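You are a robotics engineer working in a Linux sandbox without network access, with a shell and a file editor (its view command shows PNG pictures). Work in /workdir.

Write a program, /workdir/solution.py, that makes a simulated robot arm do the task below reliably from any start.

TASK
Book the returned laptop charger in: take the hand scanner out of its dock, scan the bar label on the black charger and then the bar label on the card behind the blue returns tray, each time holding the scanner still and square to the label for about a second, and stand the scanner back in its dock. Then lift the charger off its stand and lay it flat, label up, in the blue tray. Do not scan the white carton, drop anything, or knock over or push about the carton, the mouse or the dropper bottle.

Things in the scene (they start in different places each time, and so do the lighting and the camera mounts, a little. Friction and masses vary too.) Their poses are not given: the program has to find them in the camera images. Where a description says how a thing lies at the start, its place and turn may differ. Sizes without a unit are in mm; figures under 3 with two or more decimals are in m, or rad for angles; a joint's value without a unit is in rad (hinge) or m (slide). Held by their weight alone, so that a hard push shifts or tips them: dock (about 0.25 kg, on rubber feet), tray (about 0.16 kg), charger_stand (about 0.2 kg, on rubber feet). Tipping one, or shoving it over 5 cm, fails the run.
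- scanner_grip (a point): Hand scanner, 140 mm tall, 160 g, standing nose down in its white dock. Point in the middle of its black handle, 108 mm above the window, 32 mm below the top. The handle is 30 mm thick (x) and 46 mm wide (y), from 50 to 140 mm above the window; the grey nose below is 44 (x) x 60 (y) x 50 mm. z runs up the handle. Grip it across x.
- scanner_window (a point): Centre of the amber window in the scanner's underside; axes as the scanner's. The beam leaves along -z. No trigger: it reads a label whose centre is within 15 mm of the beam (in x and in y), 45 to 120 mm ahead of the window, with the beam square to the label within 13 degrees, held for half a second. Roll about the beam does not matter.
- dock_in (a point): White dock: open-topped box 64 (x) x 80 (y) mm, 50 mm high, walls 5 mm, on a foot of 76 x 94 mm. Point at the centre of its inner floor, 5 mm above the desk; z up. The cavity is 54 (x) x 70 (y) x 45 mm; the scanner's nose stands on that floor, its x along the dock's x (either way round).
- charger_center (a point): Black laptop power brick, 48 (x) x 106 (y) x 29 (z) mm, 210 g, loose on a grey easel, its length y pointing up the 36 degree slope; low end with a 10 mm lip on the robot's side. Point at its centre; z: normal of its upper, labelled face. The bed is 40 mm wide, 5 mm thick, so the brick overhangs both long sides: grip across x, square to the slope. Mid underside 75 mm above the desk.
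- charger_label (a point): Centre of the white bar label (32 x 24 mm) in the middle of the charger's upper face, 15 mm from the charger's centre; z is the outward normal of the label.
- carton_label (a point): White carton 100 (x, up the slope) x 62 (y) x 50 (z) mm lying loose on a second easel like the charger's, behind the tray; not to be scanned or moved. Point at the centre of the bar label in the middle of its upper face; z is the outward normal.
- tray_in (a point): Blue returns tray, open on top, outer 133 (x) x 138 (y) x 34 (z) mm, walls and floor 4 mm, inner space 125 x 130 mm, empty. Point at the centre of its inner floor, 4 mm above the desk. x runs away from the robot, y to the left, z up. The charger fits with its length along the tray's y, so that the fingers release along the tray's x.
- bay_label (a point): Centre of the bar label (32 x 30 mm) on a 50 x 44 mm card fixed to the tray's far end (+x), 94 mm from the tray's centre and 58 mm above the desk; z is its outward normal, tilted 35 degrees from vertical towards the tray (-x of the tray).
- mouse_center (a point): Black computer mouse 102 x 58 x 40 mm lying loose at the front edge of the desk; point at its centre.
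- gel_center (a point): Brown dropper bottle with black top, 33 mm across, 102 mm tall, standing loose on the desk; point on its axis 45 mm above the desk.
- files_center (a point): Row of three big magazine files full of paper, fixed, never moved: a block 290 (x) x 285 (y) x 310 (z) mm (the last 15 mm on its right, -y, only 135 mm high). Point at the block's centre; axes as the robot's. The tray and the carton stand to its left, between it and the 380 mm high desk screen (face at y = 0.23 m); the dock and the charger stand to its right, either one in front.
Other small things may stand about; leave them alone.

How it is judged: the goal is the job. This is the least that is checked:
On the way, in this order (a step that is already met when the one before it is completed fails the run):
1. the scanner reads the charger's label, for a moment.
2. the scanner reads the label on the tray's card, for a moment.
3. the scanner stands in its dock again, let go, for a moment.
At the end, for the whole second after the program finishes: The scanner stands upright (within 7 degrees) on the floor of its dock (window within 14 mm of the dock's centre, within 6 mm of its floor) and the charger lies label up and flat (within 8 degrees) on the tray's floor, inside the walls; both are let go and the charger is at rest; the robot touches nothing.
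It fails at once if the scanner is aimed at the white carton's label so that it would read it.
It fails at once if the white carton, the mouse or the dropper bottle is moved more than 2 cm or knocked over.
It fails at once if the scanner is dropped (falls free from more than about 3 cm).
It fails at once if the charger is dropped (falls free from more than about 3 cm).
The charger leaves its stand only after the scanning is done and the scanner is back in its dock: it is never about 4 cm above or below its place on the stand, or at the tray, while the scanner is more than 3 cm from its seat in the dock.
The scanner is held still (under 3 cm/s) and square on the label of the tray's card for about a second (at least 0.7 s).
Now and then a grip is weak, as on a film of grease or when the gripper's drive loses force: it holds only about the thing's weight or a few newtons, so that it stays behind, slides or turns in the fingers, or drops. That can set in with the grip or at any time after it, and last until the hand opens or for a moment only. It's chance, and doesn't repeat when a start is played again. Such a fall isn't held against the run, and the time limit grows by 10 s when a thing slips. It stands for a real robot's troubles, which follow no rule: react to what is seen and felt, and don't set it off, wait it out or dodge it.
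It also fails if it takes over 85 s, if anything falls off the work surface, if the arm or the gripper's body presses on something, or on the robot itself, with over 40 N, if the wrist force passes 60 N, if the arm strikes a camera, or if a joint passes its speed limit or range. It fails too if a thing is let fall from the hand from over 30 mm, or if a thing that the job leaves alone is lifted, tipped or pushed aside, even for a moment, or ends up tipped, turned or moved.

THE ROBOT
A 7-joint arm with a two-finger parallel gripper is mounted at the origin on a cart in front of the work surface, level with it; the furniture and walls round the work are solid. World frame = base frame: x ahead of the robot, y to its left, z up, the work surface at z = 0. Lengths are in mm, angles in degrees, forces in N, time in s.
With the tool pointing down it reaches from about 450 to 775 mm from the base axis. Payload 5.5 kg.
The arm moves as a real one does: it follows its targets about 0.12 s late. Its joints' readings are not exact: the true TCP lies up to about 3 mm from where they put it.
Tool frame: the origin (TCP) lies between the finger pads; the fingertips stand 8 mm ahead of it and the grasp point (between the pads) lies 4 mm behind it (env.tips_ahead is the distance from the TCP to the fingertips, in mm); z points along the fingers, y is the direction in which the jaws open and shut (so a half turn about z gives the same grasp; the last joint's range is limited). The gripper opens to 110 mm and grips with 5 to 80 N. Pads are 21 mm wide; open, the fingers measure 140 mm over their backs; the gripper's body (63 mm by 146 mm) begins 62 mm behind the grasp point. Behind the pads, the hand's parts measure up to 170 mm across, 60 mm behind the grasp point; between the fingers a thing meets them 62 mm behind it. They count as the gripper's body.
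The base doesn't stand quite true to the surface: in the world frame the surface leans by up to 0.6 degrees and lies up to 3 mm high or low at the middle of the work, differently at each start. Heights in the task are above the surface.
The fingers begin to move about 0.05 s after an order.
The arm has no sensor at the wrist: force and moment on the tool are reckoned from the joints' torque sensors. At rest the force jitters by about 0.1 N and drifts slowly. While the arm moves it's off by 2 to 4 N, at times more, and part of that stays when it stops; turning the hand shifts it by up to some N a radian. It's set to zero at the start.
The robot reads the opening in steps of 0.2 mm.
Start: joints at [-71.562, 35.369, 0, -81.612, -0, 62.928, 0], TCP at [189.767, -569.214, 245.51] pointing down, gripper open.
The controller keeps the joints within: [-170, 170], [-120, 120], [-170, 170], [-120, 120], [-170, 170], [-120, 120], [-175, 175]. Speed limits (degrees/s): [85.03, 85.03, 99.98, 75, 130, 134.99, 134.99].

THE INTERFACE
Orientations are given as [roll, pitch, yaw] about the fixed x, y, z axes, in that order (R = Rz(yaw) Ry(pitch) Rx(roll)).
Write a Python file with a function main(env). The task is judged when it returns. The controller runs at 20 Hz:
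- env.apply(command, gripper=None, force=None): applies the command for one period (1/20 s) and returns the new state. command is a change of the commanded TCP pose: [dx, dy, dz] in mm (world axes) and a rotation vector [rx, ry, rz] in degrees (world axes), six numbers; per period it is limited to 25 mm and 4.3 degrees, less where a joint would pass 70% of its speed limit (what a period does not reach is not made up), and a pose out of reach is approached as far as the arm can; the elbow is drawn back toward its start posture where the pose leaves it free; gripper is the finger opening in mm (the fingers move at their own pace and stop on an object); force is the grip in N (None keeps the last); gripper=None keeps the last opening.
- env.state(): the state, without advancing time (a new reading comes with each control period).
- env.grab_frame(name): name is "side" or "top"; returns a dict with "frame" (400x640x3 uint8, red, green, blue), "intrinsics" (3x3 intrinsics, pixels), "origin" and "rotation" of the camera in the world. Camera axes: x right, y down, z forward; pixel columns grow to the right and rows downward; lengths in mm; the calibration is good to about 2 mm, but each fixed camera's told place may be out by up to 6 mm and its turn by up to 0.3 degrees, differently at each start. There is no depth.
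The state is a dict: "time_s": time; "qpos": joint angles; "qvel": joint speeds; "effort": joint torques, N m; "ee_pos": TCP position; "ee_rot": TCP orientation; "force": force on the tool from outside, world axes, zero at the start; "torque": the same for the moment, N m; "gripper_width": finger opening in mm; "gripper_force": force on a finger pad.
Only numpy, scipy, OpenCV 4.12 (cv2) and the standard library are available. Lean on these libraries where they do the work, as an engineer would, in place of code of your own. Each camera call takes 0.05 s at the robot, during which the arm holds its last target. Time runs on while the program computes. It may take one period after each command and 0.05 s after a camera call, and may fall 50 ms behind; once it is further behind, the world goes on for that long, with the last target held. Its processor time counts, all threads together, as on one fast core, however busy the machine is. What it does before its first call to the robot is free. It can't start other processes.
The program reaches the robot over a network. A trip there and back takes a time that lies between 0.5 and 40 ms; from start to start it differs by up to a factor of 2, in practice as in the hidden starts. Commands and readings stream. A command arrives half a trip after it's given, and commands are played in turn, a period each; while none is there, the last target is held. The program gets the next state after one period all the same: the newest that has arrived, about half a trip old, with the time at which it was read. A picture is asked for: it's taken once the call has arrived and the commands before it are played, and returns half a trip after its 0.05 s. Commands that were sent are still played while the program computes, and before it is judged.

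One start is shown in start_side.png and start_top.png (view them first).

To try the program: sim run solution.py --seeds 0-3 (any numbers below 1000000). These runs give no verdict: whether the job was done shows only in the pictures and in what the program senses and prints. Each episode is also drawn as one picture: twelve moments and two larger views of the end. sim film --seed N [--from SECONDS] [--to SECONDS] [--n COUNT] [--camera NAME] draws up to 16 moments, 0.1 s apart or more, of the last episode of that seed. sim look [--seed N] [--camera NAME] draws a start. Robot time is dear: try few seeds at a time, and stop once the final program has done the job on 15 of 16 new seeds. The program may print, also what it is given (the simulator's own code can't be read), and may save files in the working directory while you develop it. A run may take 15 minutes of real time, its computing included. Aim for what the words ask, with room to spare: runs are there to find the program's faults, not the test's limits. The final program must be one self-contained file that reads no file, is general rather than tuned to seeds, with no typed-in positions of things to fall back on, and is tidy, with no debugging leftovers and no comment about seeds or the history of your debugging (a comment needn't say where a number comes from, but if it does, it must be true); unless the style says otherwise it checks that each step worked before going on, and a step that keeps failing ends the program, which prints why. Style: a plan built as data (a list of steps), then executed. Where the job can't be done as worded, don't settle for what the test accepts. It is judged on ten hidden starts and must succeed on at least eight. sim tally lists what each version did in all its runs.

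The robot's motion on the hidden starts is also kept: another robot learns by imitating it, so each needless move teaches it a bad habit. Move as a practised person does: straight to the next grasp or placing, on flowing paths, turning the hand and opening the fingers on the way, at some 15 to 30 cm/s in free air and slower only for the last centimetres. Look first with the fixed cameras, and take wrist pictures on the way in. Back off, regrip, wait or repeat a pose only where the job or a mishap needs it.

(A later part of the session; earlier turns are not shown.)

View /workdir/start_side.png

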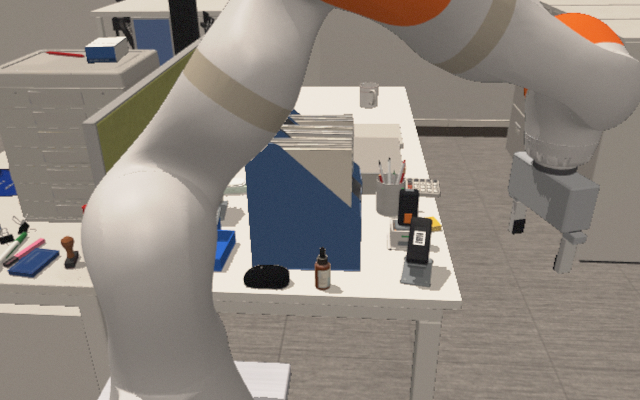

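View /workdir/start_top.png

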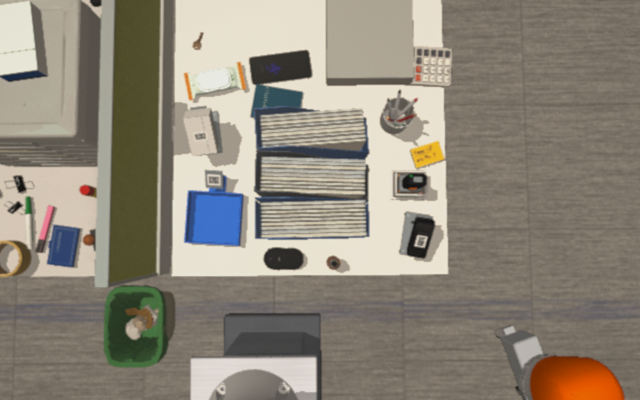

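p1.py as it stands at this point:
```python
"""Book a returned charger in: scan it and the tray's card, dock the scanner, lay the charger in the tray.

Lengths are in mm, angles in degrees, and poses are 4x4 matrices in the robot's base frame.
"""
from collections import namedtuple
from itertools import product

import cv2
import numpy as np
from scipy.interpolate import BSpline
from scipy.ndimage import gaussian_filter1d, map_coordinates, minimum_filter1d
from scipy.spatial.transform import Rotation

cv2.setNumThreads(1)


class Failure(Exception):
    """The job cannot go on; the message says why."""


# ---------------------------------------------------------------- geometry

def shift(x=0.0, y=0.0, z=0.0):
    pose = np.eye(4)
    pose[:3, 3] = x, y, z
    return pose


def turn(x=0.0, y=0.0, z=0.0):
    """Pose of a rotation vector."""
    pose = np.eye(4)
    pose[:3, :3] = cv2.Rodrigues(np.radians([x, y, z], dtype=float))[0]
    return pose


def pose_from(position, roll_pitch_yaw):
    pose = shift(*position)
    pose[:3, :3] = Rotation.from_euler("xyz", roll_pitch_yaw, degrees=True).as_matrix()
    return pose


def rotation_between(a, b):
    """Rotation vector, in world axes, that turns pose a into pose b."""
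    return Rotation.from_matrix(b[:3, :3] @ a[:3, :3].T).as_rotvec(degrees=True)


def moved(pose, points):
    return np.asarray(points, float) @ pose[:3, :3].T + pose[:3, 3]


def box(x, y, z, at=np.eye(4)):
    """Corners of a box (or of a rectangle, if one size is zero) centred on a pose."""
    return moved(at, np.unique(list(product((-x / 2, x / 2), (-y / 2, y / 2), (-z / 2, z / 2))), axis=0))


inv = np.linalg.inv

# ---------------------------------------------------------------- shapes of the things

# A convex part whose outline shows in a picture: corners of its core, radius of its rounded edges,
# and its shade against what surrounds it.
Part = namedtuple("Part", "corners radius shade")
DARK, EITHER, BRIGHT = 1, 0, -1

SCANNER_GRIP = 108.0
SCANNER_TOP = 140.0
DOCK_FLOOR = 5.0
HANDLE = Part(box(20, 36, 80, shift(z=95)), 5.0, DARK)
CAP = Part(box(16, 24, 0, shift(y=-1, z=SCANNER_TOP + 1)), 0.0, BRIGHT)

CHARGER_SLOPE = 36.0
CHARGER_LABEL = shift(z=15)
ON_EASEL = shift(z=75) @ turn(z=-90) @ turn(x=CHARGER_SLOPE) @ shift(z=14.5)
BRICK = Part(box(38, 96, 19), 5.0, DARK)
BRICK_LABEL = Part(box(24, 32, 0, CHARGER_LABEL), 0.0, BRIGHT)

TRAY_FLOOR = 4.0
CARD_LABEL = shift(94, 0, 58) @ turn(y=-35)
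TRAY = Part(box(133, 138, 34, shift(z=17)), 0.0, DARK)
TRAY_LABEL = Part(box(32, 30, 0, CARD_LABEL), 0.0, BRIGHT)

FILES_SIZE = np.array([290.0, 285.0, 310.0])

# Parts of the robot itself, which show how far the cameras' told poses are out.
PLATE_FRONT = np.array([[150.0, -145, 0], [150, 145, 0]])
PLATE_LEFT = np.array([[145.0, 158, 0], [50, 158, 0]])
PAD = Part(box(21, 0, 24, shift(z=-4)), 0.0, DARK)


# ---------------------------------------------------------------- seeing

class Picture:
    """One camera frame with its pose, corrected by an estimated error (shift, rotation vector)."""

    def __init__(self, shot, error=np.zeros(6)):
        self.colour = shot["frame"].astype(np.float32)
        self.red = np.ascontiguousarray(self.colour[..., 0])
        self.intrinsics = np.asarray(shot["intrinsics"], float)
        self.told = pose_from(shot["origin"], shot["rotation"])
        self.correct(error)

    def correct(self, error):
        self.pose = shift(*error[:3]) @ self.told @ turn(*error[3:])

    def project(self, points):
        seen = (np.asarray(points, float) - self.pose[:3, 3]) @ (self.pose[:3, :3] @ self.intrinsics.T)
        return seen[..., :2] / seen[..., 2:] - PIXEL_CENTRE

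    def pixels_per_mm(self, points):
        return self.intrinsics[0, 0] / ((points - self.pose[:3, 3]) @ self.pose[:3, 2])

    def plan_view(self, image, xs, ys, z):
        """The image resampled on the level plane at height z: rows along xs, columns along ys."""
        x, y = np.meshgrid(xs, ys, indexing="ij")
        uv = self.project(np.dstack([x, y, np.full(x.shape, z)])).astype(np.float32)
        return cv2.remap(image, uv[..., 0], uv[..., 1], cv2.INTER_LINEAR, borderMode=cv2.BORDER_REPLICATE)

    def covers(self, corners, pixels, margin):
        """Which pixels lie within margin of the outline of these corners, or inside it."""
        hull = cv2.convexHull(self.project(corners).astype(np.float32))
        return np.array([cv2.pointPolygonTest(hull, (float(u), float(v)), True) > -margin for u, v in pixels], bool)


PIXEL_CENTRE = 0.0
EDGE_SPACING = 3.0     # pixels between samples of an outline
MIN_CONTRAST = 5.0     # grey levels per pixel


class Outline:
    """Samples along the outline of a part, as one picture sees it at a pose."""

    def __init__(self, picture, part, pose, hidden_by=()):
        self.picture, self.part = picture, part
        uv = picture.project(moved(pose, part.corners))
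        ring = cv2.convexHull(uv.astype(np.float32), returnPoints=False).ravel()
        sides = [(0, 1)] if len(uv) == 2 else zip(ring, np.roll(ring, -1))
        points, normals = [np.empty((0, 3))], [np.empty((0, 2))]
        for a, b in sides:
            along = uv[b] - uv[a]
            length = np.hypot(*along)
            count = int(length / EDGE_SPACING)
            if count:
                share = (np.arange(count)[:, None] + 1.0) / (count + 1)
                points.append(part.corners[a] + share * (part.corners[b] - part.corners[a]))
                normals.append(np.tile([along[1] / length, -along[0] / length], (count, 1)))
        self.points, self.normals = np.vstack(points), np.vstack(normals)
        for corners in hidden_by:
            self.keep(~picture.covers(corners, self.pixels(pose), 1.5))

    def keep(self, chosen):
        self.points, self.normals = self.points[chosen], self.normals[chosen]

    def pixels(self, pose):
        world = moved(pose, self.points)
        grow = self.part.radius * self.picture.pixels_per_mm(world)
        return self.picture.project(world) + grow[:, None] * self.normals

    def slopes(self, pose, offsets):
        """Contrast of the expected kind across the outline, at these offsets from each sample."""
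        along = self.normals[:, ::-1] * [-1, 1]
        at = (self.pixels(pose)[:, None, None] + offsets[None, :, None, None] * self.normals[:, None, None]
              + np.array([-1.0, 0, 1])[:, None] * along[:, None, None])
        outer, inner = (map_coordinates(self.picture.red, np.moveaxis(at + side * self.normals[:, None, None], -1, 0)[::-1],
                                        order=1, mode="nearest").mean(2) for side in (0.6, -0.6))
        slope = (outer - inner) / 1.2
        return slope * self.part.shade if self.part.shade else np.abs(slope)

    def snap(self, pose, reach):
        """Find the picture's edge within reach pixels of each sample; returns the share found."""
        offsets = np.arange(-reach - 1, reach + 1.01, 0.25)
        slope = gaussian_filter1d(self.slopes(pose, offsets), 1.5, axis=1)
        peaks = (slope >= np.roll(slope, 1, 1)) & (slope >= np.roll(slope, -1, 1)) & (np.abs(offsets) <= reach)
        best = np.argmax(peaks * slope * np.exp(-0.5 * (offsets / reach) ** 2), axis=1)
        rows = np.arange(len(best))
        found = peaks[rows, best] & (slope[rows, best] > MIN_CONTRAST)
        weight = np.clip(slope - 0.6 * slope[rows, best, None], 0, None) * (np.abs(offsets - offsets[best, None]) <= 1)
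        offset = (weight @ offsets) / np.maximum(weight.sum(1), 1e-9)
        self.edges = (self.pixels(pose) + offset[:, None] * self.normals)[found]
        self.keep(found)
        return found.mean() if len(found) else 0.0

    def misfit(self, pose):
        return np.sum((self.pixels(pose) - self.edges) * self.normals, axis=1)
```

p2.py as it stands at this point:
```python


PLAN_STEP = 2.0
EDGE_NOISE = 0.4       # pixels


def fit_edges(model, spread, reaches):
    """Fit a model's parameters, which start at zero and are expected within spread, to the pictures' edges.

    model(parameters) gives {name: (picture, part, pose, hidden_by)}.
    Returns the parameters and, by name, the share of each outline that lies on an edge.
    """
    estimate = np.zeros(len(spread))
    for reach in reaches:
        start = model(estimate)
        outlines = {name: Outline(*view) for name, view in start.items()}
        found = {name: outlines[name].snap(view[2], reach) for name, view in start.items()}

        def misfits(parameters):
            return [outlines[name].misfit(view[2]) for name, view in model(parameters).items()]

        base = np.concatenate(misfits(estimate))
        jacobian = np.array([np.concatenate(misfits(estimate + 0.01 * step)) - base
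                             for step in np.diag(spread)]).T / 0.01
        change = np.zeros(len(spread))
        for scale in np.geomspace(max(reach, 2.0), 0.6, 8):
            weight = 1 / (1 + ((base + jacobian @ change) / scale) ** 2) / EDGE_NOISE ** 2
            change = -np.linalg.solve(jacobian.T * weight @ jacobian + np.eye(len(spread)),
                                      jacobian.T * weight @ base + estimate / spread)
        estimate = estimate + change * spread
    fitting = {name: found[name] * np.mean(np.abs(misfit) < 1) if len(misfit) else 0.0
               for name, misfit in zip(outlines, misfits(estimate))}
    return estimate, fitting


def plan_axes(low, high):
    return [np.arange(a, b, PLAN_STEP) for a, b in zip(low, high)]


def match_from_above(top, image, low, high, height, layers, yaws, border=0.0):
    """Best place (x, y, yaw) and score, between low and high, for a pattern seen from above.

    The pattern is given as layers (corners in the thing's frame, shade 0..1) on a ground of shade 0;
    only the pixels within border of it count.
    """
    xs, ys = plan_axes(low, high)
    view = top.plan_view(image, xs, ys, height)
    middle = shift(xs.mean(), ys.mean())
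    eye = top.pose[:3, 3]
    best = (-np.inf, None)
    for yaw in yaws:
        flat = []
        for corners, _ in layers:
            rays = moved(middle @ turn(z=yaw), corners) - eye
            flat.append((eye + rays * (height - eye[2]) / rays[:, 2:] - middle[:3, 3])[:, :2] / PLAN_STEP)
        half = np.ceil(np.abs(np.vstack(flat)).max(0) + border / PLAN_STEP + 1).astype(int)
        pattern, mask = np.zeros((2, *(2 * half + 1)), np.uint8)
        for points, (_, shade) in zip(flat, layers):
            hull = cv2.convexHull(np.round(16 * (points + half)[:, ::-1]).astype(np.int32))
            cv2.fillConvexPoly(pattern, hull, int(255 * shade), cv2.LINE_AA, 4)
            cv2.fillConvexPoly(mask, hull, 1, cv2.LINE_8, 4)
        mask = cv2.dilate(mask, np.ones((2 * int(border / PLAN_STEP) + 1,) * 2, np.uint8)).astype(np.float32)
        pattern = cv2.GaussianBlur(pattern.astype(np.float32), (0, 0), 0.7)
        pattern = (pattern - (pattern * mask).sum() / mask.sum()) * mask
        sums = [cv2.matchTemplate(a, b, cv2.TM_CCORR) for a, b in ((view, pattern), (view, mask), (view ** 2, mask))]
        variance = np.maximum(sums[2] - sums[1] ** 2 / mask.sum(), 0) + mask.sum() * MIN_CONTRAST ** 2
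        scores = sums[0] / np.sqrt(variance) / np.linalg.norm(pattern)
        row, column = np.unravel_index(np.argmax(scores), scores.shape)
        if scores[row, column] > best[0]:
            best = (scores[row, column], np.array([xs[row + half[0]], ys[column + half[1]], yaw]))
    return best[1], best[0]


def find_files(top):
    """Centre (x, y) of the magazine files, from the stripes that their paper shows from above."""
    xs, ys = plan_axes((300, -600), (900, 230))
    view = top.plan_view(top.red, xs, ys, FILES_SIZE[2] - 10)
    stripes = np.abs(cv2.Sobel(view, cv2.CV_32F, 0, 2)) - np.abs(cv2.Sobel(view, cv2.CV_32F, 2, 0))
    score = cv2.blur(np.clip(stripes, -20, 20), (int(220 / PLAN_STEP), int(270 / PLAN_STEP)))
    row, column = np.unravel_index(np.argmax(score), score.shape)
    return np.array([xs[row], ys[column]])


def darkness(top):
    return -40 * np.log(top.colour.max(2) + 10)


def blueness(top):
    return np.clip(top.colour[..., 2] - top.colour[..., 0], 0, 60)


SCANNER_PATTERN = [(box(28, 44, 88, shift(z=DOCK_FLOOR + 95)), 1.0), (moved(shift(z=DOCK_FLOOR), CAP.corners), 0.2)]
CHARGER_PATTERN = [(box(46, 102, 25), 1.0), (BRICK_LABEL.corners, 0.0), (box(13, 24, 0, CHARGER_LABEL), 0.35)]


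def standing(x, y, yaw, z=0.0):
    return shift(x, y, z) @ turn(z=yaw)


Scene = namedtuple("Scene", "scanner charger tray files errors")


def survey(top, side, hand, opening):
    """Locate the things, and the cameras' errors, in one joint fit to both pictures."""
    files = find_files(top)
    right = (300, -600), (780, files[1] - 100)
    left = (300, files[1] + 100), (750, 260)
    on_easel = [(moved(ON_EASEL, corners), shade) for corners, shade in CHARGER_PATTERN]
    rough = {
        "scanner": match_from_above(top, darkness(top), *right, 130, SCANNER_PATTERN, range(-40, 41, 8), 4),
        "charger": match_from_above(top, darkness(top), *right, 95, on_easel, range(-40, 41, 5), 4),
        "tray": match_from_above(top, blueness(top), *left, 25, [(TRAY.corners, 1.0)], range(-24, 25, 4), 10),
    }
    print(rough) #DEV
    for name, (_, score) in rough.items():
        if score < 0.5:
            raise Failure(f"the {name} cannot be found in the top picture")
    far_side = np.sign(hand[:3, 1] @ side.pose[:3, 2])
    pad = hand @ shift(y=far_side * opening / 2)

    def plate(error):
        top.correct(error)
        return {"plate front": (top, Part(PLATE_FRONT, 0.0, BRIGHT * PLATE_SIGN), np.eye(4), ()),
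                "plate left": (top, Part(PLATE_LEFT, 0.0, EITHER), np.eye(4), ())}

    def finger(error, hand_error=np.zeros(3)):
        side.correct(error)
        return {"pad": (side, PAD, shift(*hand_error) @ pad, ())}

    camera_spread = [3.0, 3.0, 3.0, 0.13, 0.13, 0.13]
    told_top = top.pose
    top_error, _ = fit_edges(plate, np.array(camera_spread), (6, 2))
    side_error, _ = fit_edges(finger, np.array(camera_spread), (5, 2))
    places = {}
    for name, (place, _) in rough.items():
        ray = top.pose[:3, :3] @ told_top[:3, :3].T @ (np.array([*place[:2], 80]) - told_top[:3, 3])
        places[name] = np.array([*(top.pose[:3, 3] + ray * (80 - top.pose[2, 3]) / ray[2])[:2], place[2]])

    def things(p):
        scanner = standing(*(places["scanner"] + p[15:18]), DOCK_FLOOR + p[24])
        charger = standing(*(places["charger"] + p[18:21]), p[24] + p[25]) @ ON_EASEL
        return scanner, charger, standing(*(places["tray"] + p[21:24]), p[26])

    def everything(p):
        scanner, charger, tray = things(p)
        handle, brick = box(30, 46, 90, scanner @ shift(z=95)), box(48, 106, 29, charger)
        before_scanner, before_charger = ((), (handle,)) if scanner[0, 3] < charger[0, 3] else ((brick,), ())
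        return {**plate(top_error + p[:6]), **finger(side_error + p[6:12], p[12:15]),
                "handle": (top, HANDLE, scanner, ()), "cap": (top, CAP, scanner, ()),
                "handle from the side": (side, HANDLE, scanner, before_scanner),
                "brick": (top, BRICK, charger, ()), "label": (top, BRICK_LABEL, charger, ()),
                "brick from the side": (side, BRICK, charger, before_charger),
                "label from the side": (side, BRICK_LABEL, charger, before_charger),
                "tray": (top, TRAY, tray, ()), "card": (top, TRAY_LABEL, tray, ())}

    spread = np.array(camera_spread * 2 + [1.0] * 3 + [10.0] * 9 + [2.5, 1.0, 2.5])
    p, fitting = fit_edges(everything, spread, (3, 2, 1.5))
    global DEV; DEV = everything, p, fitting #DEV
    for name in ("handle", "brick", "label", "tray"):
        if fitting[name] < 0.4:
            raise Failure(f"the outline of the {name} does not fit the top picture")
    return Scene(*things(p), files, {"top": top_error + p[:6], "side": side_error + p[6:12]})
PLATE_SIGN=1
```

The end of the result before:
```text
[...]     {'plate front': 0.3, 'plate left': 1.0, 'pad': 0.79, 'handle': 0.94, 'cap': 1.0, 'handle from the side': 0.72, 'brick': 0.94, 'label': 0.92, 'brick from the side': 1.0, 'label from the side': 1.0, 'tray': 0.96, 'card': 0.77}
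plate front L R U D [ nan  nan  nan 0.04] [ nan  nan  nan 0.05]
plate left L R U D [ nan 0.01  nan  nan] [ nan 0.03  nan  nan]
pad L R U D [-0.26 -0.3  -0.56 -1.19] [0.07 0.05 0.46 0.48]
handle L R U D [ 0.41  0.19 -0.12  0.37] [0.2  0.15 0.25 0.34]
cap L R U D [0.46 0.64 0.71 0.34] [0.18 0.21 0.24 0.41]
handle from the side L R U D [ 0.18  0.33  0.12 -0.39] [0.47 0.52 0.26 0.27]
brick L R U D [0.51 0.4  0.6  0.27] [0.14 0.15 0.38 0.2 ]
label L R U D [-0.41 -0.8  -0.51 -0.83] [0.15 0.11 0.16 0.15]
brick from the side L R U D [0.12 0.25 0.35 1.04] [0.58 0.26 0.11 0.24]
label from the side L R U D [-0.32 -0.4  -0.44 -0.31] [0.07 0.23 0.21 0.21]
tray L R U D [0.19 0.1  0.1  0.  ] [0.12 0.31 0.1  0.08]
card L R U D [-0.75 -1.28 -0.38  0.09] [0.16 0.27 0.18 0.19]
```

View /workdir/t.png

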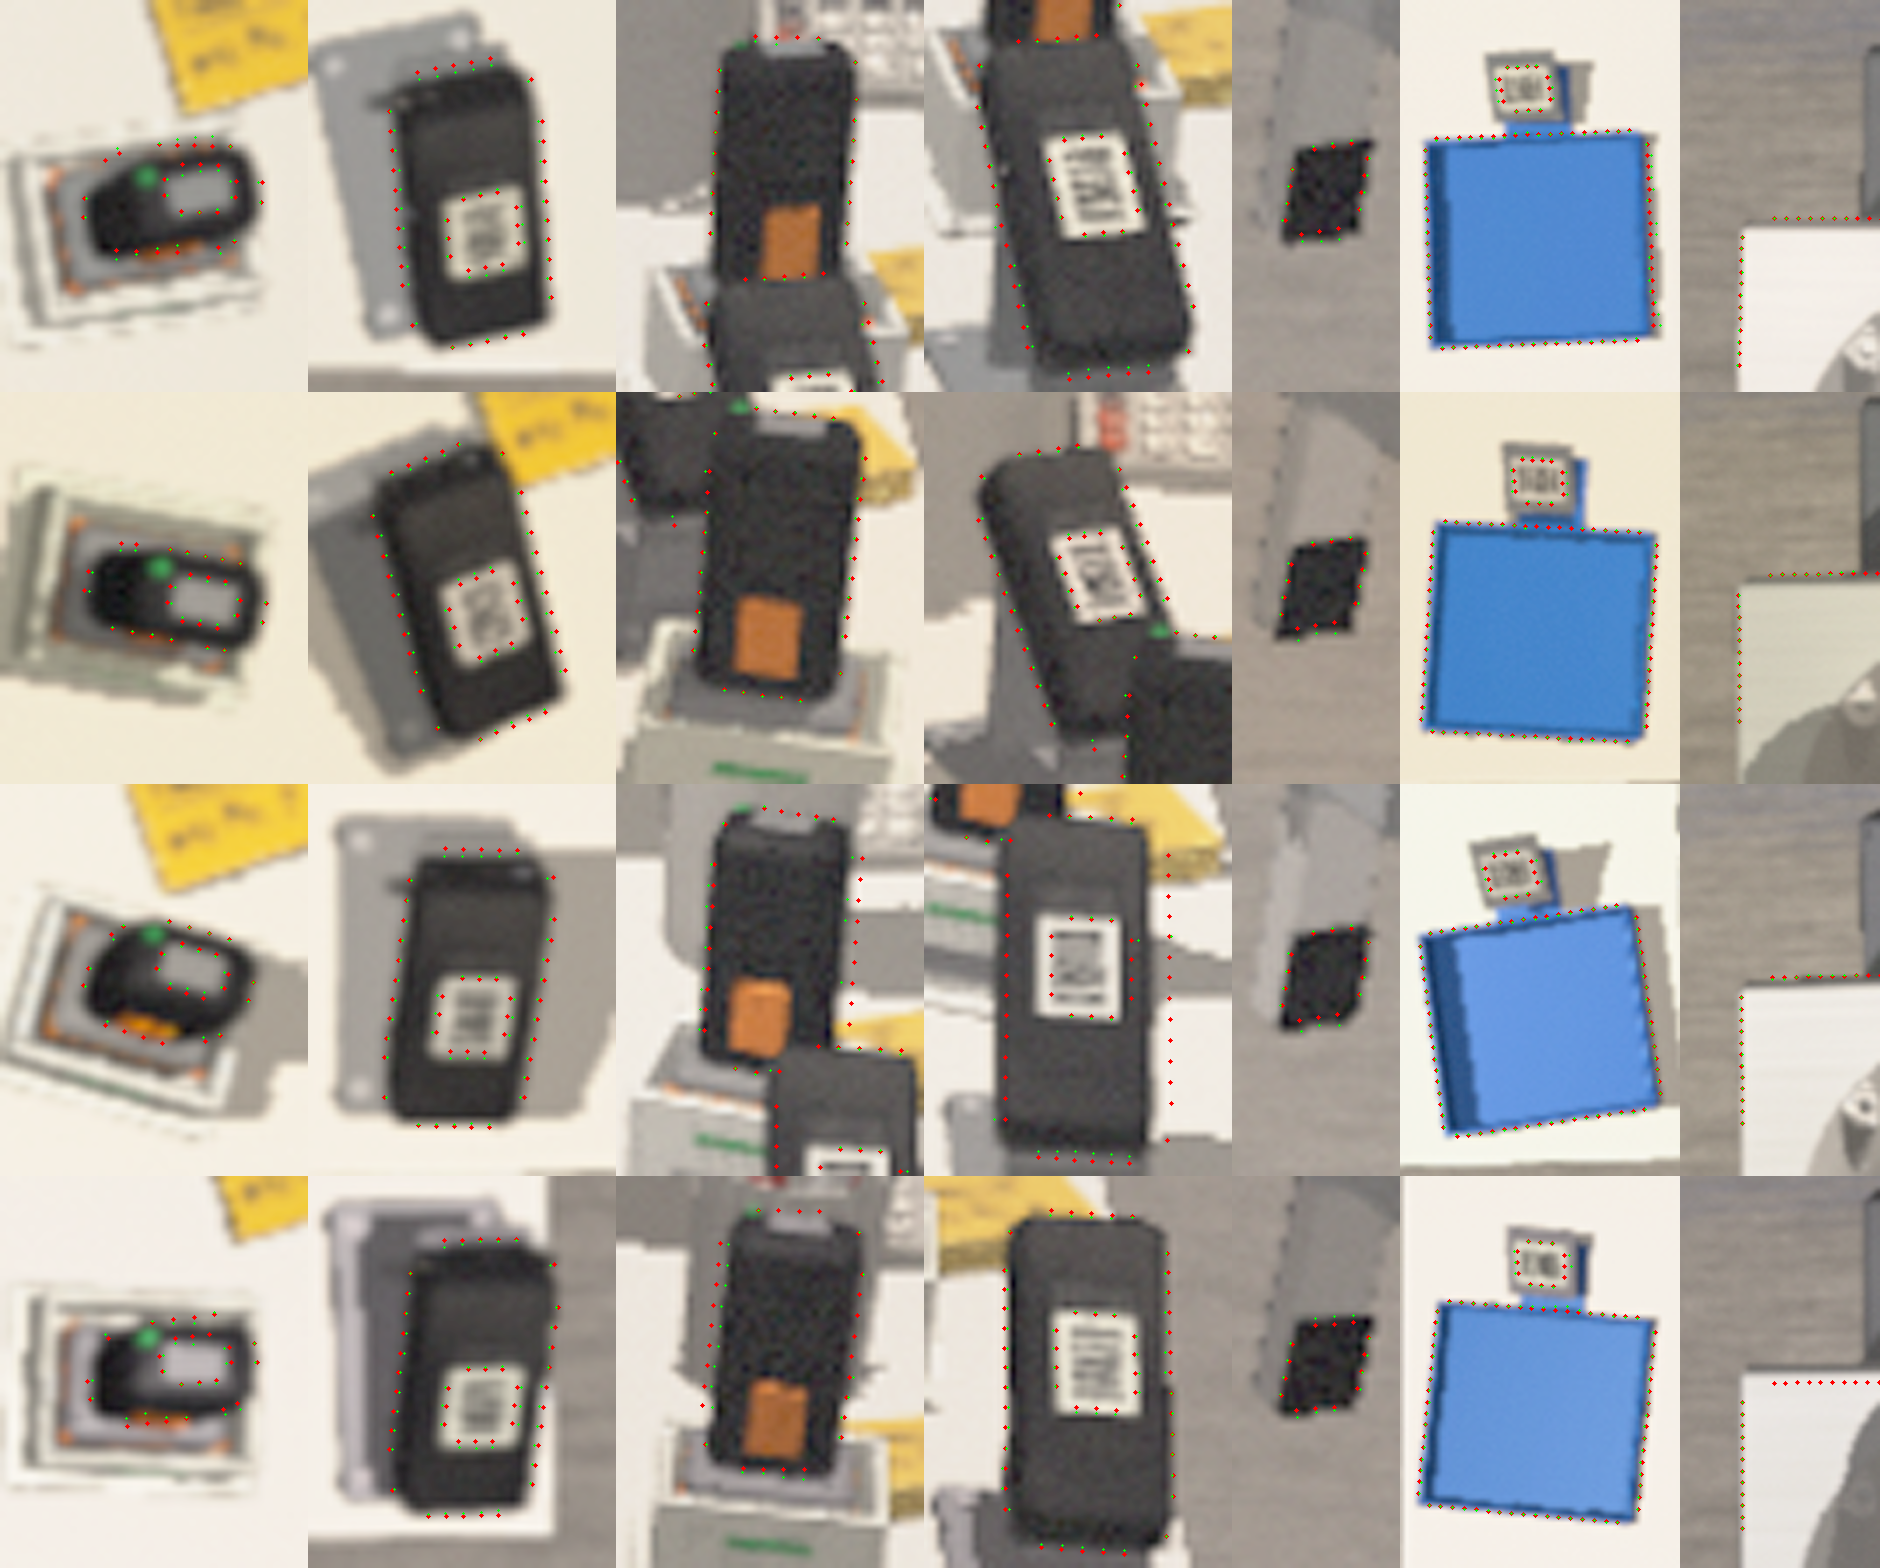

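```bash
cd /workdir; python3 - <<'E'
import re
a=open('p1.py').read(); b=open('p2.py').read()
a=a.replace('PLATE_FRONT = np.array([[150.0, -145, 0], [150, 145, 0]])','PLATE_FRONT = np.array([[150.0, 145, 0], [150, -145, 0]])')
a=a.replace('[[145.0, 158, 0], [50, 158, 0]]','[[145.0, 160, 0], [50, 160, 0]]')
a=a.replace('HANDLE = Part(box(20, 36, 80, shift(z=95)), 5.0, DARK)','HANDLE = Part(box(14, 30, 74, shift(z=95)), 7.5, DARK)\nDOCK_MOUTH = Part(box(54, 70, 0, shift(z=45)), 0.0, DARK)')
a=a.replace('CAP = Part(box(16, 24, 0, shift(y=-1, z=SCANNER_TOP + 1)), 0.0, BRIGHT)','CAP = Part(box(14, 22, 0, shift(z=SCANNER_TOP)), 0.0, BRIGHT)')
a=a.replace('BRICK = Part(box(38, 96, 19), 5.0, DARK)','BRICK = Part(box(36, 94, 17), 5.3, DARK)')
a=a.replace('CHARGER_LABEL), 0.0, BRIGHT','CHARGER_LABEL), 1.2, BRIGHT').replace('CARD_LABEL), 0.0, BRIGHT','CARD_LABEL), 1.5, BRIGHT')
a=a.replace('PAD = Part(box(21, 0, 24, shift(z=-4)), 0.0, DARK)','PAD = Part(box(22, 0, 26, shift(z=-4)), 0.0, DARK)')
b=b.replace(' * PLATE_SIGN','').replace('PLATE_SIGN=1\n','').replace("    print(rough) #DEV\n","")
b=b.replace('''"cap": (top, CAP, scanner, ()),''','''"cap": (top, CAP, scanner, ()),
                "dock": (top, DOCK_MOUTH, scanner, (handle,)),''')
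b=b.replace('''SCANNER_PATTERN = [(box(28, 44, 88, shift(z=DOCK_FLOOR + 95)), 1.0), (moved(shift(z=DOCK_FLOOR), CAP.corners), 0.2)]''','''SCANNER_PATTERN = [(DOCK_MOUTH.corners, 0.35), (box(26, 42, 88, shift(z=95)), 1.0), (CAP.corners, 0.25)]''')
b=b.replace("range(-40, 41, 8), 4)","range(-40, 41, 5), 4)").replace("(3, 2, 1.5))","(4, 2.5, 1.5, 1.5))")
open('p1.py','w').write(a); open('p2.py','w').write(b)
E
python3 -W ignore vis.py 'range(8)'
```

View /workdir/t.png

```text
0 0.29 [ 586. -152.] [ 591.64 -401.2     3.94] 7.7 [ 420.14 -394.79   86.99] 11.9 [475.63  92.14  -1.99] 2.8 {'top': array([-0.07, -0.88,  5.85, -0.04,  0.06, -0.17]), 'side': array([-0.55, -2.34,  4.7 ,  0.18,  0.17, -0.06])} [-0.28 -0.37 -0.17]
    {'plate front': 1.0, 'plate left': 1.0, 'pad': 1.0, 'handle': 0.69, 'cap': 1.0, 'dock': 0.88, 'handle from the side': 0.9, 'brick': 1.0, 'label': 1.0, 'brick from the side': 0.92, 'label from the side': 1.0, 'tray': 0.89, 'card': 1.0}
1 0.29 [ 582. -144.] [ 442.17 -415.03    3.96] -11.0 [ 587.14 -391.9    85.3 ] 21.2 [456.73 105.24  -4.1 ] -4.5 {'top': array([ 3.91, -4.6 ,  7.04,  0.06,  0.15,  0.13]), 'side': array([-0.41, -1.44,  0.41,  0.03, -0.15, -0.06])} [ 0.04  0.55 -0.13]
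    {'plate front': 1.0, 'plate left': 1.0, 'pad': 1.0, 'handle': 1.0, 'cap': 1.0, 'dock': 0.77, 'handle from the side': 0.82, 'brick': 1.0, 'label': 1.0, 'brick from the side': 1.0, 'label from the side': 1.0, 'tray': 0.94, 'card': 0.92}
2 0.29 [ 584. -152.] [ 587.98 -405.8     3.43] -17.7 [ 426.37 -413.08   85.93] -3.0 [449.79  85.72  -4.13] 6.5 {'top': array([-1.68, -0.12,  4.95, -0.07,  0.12,  0.08]), 'side': array([-3.36, -5.44, -0.37, -0.  ,  0.18, -0.05])} [0.02 0.06 0.15]
    {'plate front': 1.0, 'plate left': 1.0, 'pad': 1.0, 'handle': 0.77, 'cap': 1.0, 'dock': 1.0, 'handle from the side': 0.92, 'brick': 1.0, 'label': 1.0, 'brick from the side': 0.95, 'label from the side': 1.0, 'tray': 1.0, 'card': 0.92}
3 0.31 [ 582. -156.] [ 577.4  -382.62   -1.1 ] -3.7 [ 417.32 -453.92   82.99] 0.8 [476.59 119.38  -4.58] -6.0 {'top': array([ 3.79,  1.89, 10.15, -0.07, -0.14,  0.15]), 'side': array([-3.25, -0.43, -1.74,  0.14,  0.06,  0.18])} [0.49 0.72 0.65]
    {'plate front': 0.95, 'plate left': 1.0, 'pad': 1.0, 'handle': 1.0, 'cap': 1.0, 'dock': 1.0, 'handle from the side': 0.69, 'brick': 1.0, 'label': 1.0, 'brick from the side': 1.0, 'label from the side': 1.0, 'tray': 0.99, 'card': 0.92}
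4 0.31 [ 580. -150.] [ 588.64 -412.96    6.39] -13.3 [ 442.5  -440.1    89.12] -16.9 [442.47 106.16  -5.52] 2.9 {'top': array([ 4.52, -2.49,  9.65,  0.12,  0.02, -0.31]), 'side': array([-0.07, -0.17,  2.27,  0.1 ,  0.09,  0.03])} [-0.35  0.01 -0.5 ]
    {'plate front': 1.0, 'plate left': 1.0, 'pad': 1.0, 'handle': 0.79, 'cap': 1.0, 'dock': 1.0, 'handle from the side': 0.83, 'brick': 1.0, 'label': 1.0, 'brick from the side': 1.0, 'label from the side': 1.0, 'tray': 0.94, 'card': 1.0}
5 0.32 [ 578. -152.] [ 590.01 -402.63    2.2 ] 8.5 [ 439.21 -389.8    83.91] -12.5 [514.71  99.39  -5.25] 3.0 {'top': array([ 1.89, -0.85, 10.78,  0.02, -0.01, -0.14]), 'side': array([-2.04,  0.66, -0.22,  0.02,  0.13,  0.08])} [-0.08 -0.03  0.01]
    {'plate front': 1.0, 'plate left': 1.0, 'pad': 1.0, 'handle': 1.0, 'cap': 1.0, 'dock': 0.76, 'handle from the side': 0.95, 'brick': 1.0, 'label': 1.0, 'brick from the side': 0.95, 'label from the side': 1.0, 'tray': 1.0, 'card': 0.92}
6 0.30 [ 584. -154.] [ 594.08 -406.61    6.53] -6.7 [ 451.72 -409.45   89.09] -15.2 [476.2  107.38  -2.19] -5.5 {'top': array([ 1.25,  0.52,  4.67,  0.01, -0.03,  0.16]), 'side': array([-3.39, -1.43, -1.59, -0.06,  0.11,  0.07])} [-0.14  0.27 -0.33]
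    {'plate front': 1.0, 'plate left': 1.0, 'pad': 1.0, 'handle': 0.83, 'cap': 1.0, 'dock': 1.0, 'handle from the side': 0.95, 'brick': 0.87, 'label': 1.0, 'brick from the side': 0.94, 'label from the side': 1.0, 'tray': 0.94, 'card': 1.0}
7 0.33 [ 582. -154.] [ 418.6  -404.14    3.01] -20.2 [ 534.85 -440.78   85.15] -13.8 [485.82  91.83  -4.89] -4.7 {'top': array([-1.81,  0.12,  7.52,  0.02,  0.01,  0.25]), 'side': array([ 1.79, -5.99, -1.51,  0.04,  0.06, -0.  ])} [0.37 0.84 0.44]
    {'plate front': 1.0, 'plate left': 1.0, 'pad': 1.0, 'handle': 1.0, 'cap': 1.0, 'dock': 0.69, 'handle from the side': 0.63, 'brick': 0.97, 'label': 1.0, 'brick from the side': 1.0, 'label from the side': 1.0, 'tray': 0.96, 'card': 1.0}
plate front L R U D [nan nan  0. nan] [ nan  nan 0.02  nan]
plate left L R U D [nan  0. nan nan] [ nan 0.06  nan  nan]
pad L R U D [-0.03 -0.02 -0.34 -0.41] [0.04 0.04 0.07 0.12]
handle L R U D [-0.27  0.08 -0.05  0.16] [0.21 0.21 0.35 0.3 ]
cap L R U D [ 0.18  0.06  0.34 -0.1 ] [0.19 0.22 0.22 0.29]
dock L R U D [ 0.16 -0.1   0.14  0.38] [0.2  0.38 0.46 0.44]
handle from the side L R U D [-0.09 -0.02  0.14 -1.  ] [0.09 0.09 0.49 0.51]
brick L R U D [ 0.05  0.16  0.07 -0.02] [0.09 0.08 0.21 0.28]
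label L R U D [-0.03 -0.17 -0.13 -0.19] [0.07 0.08 0.1  0.06]
brick from the side L R U D [ 0.03 -0.03  0.05  0.41] [0.07 0.06 0.08 0.08]
label from the side L R U D [0.3  0.17 0.28 0.07] [0.07 0.07 0.2  0.08]
tray L R U D [0.18 0.11 0.06 0.01] [0.1  0.33 0.06 0.06]
card L R U D [-0.22 -0.6   0.19  0.7 ] [0.08 0.2  0.17 0.18]
```

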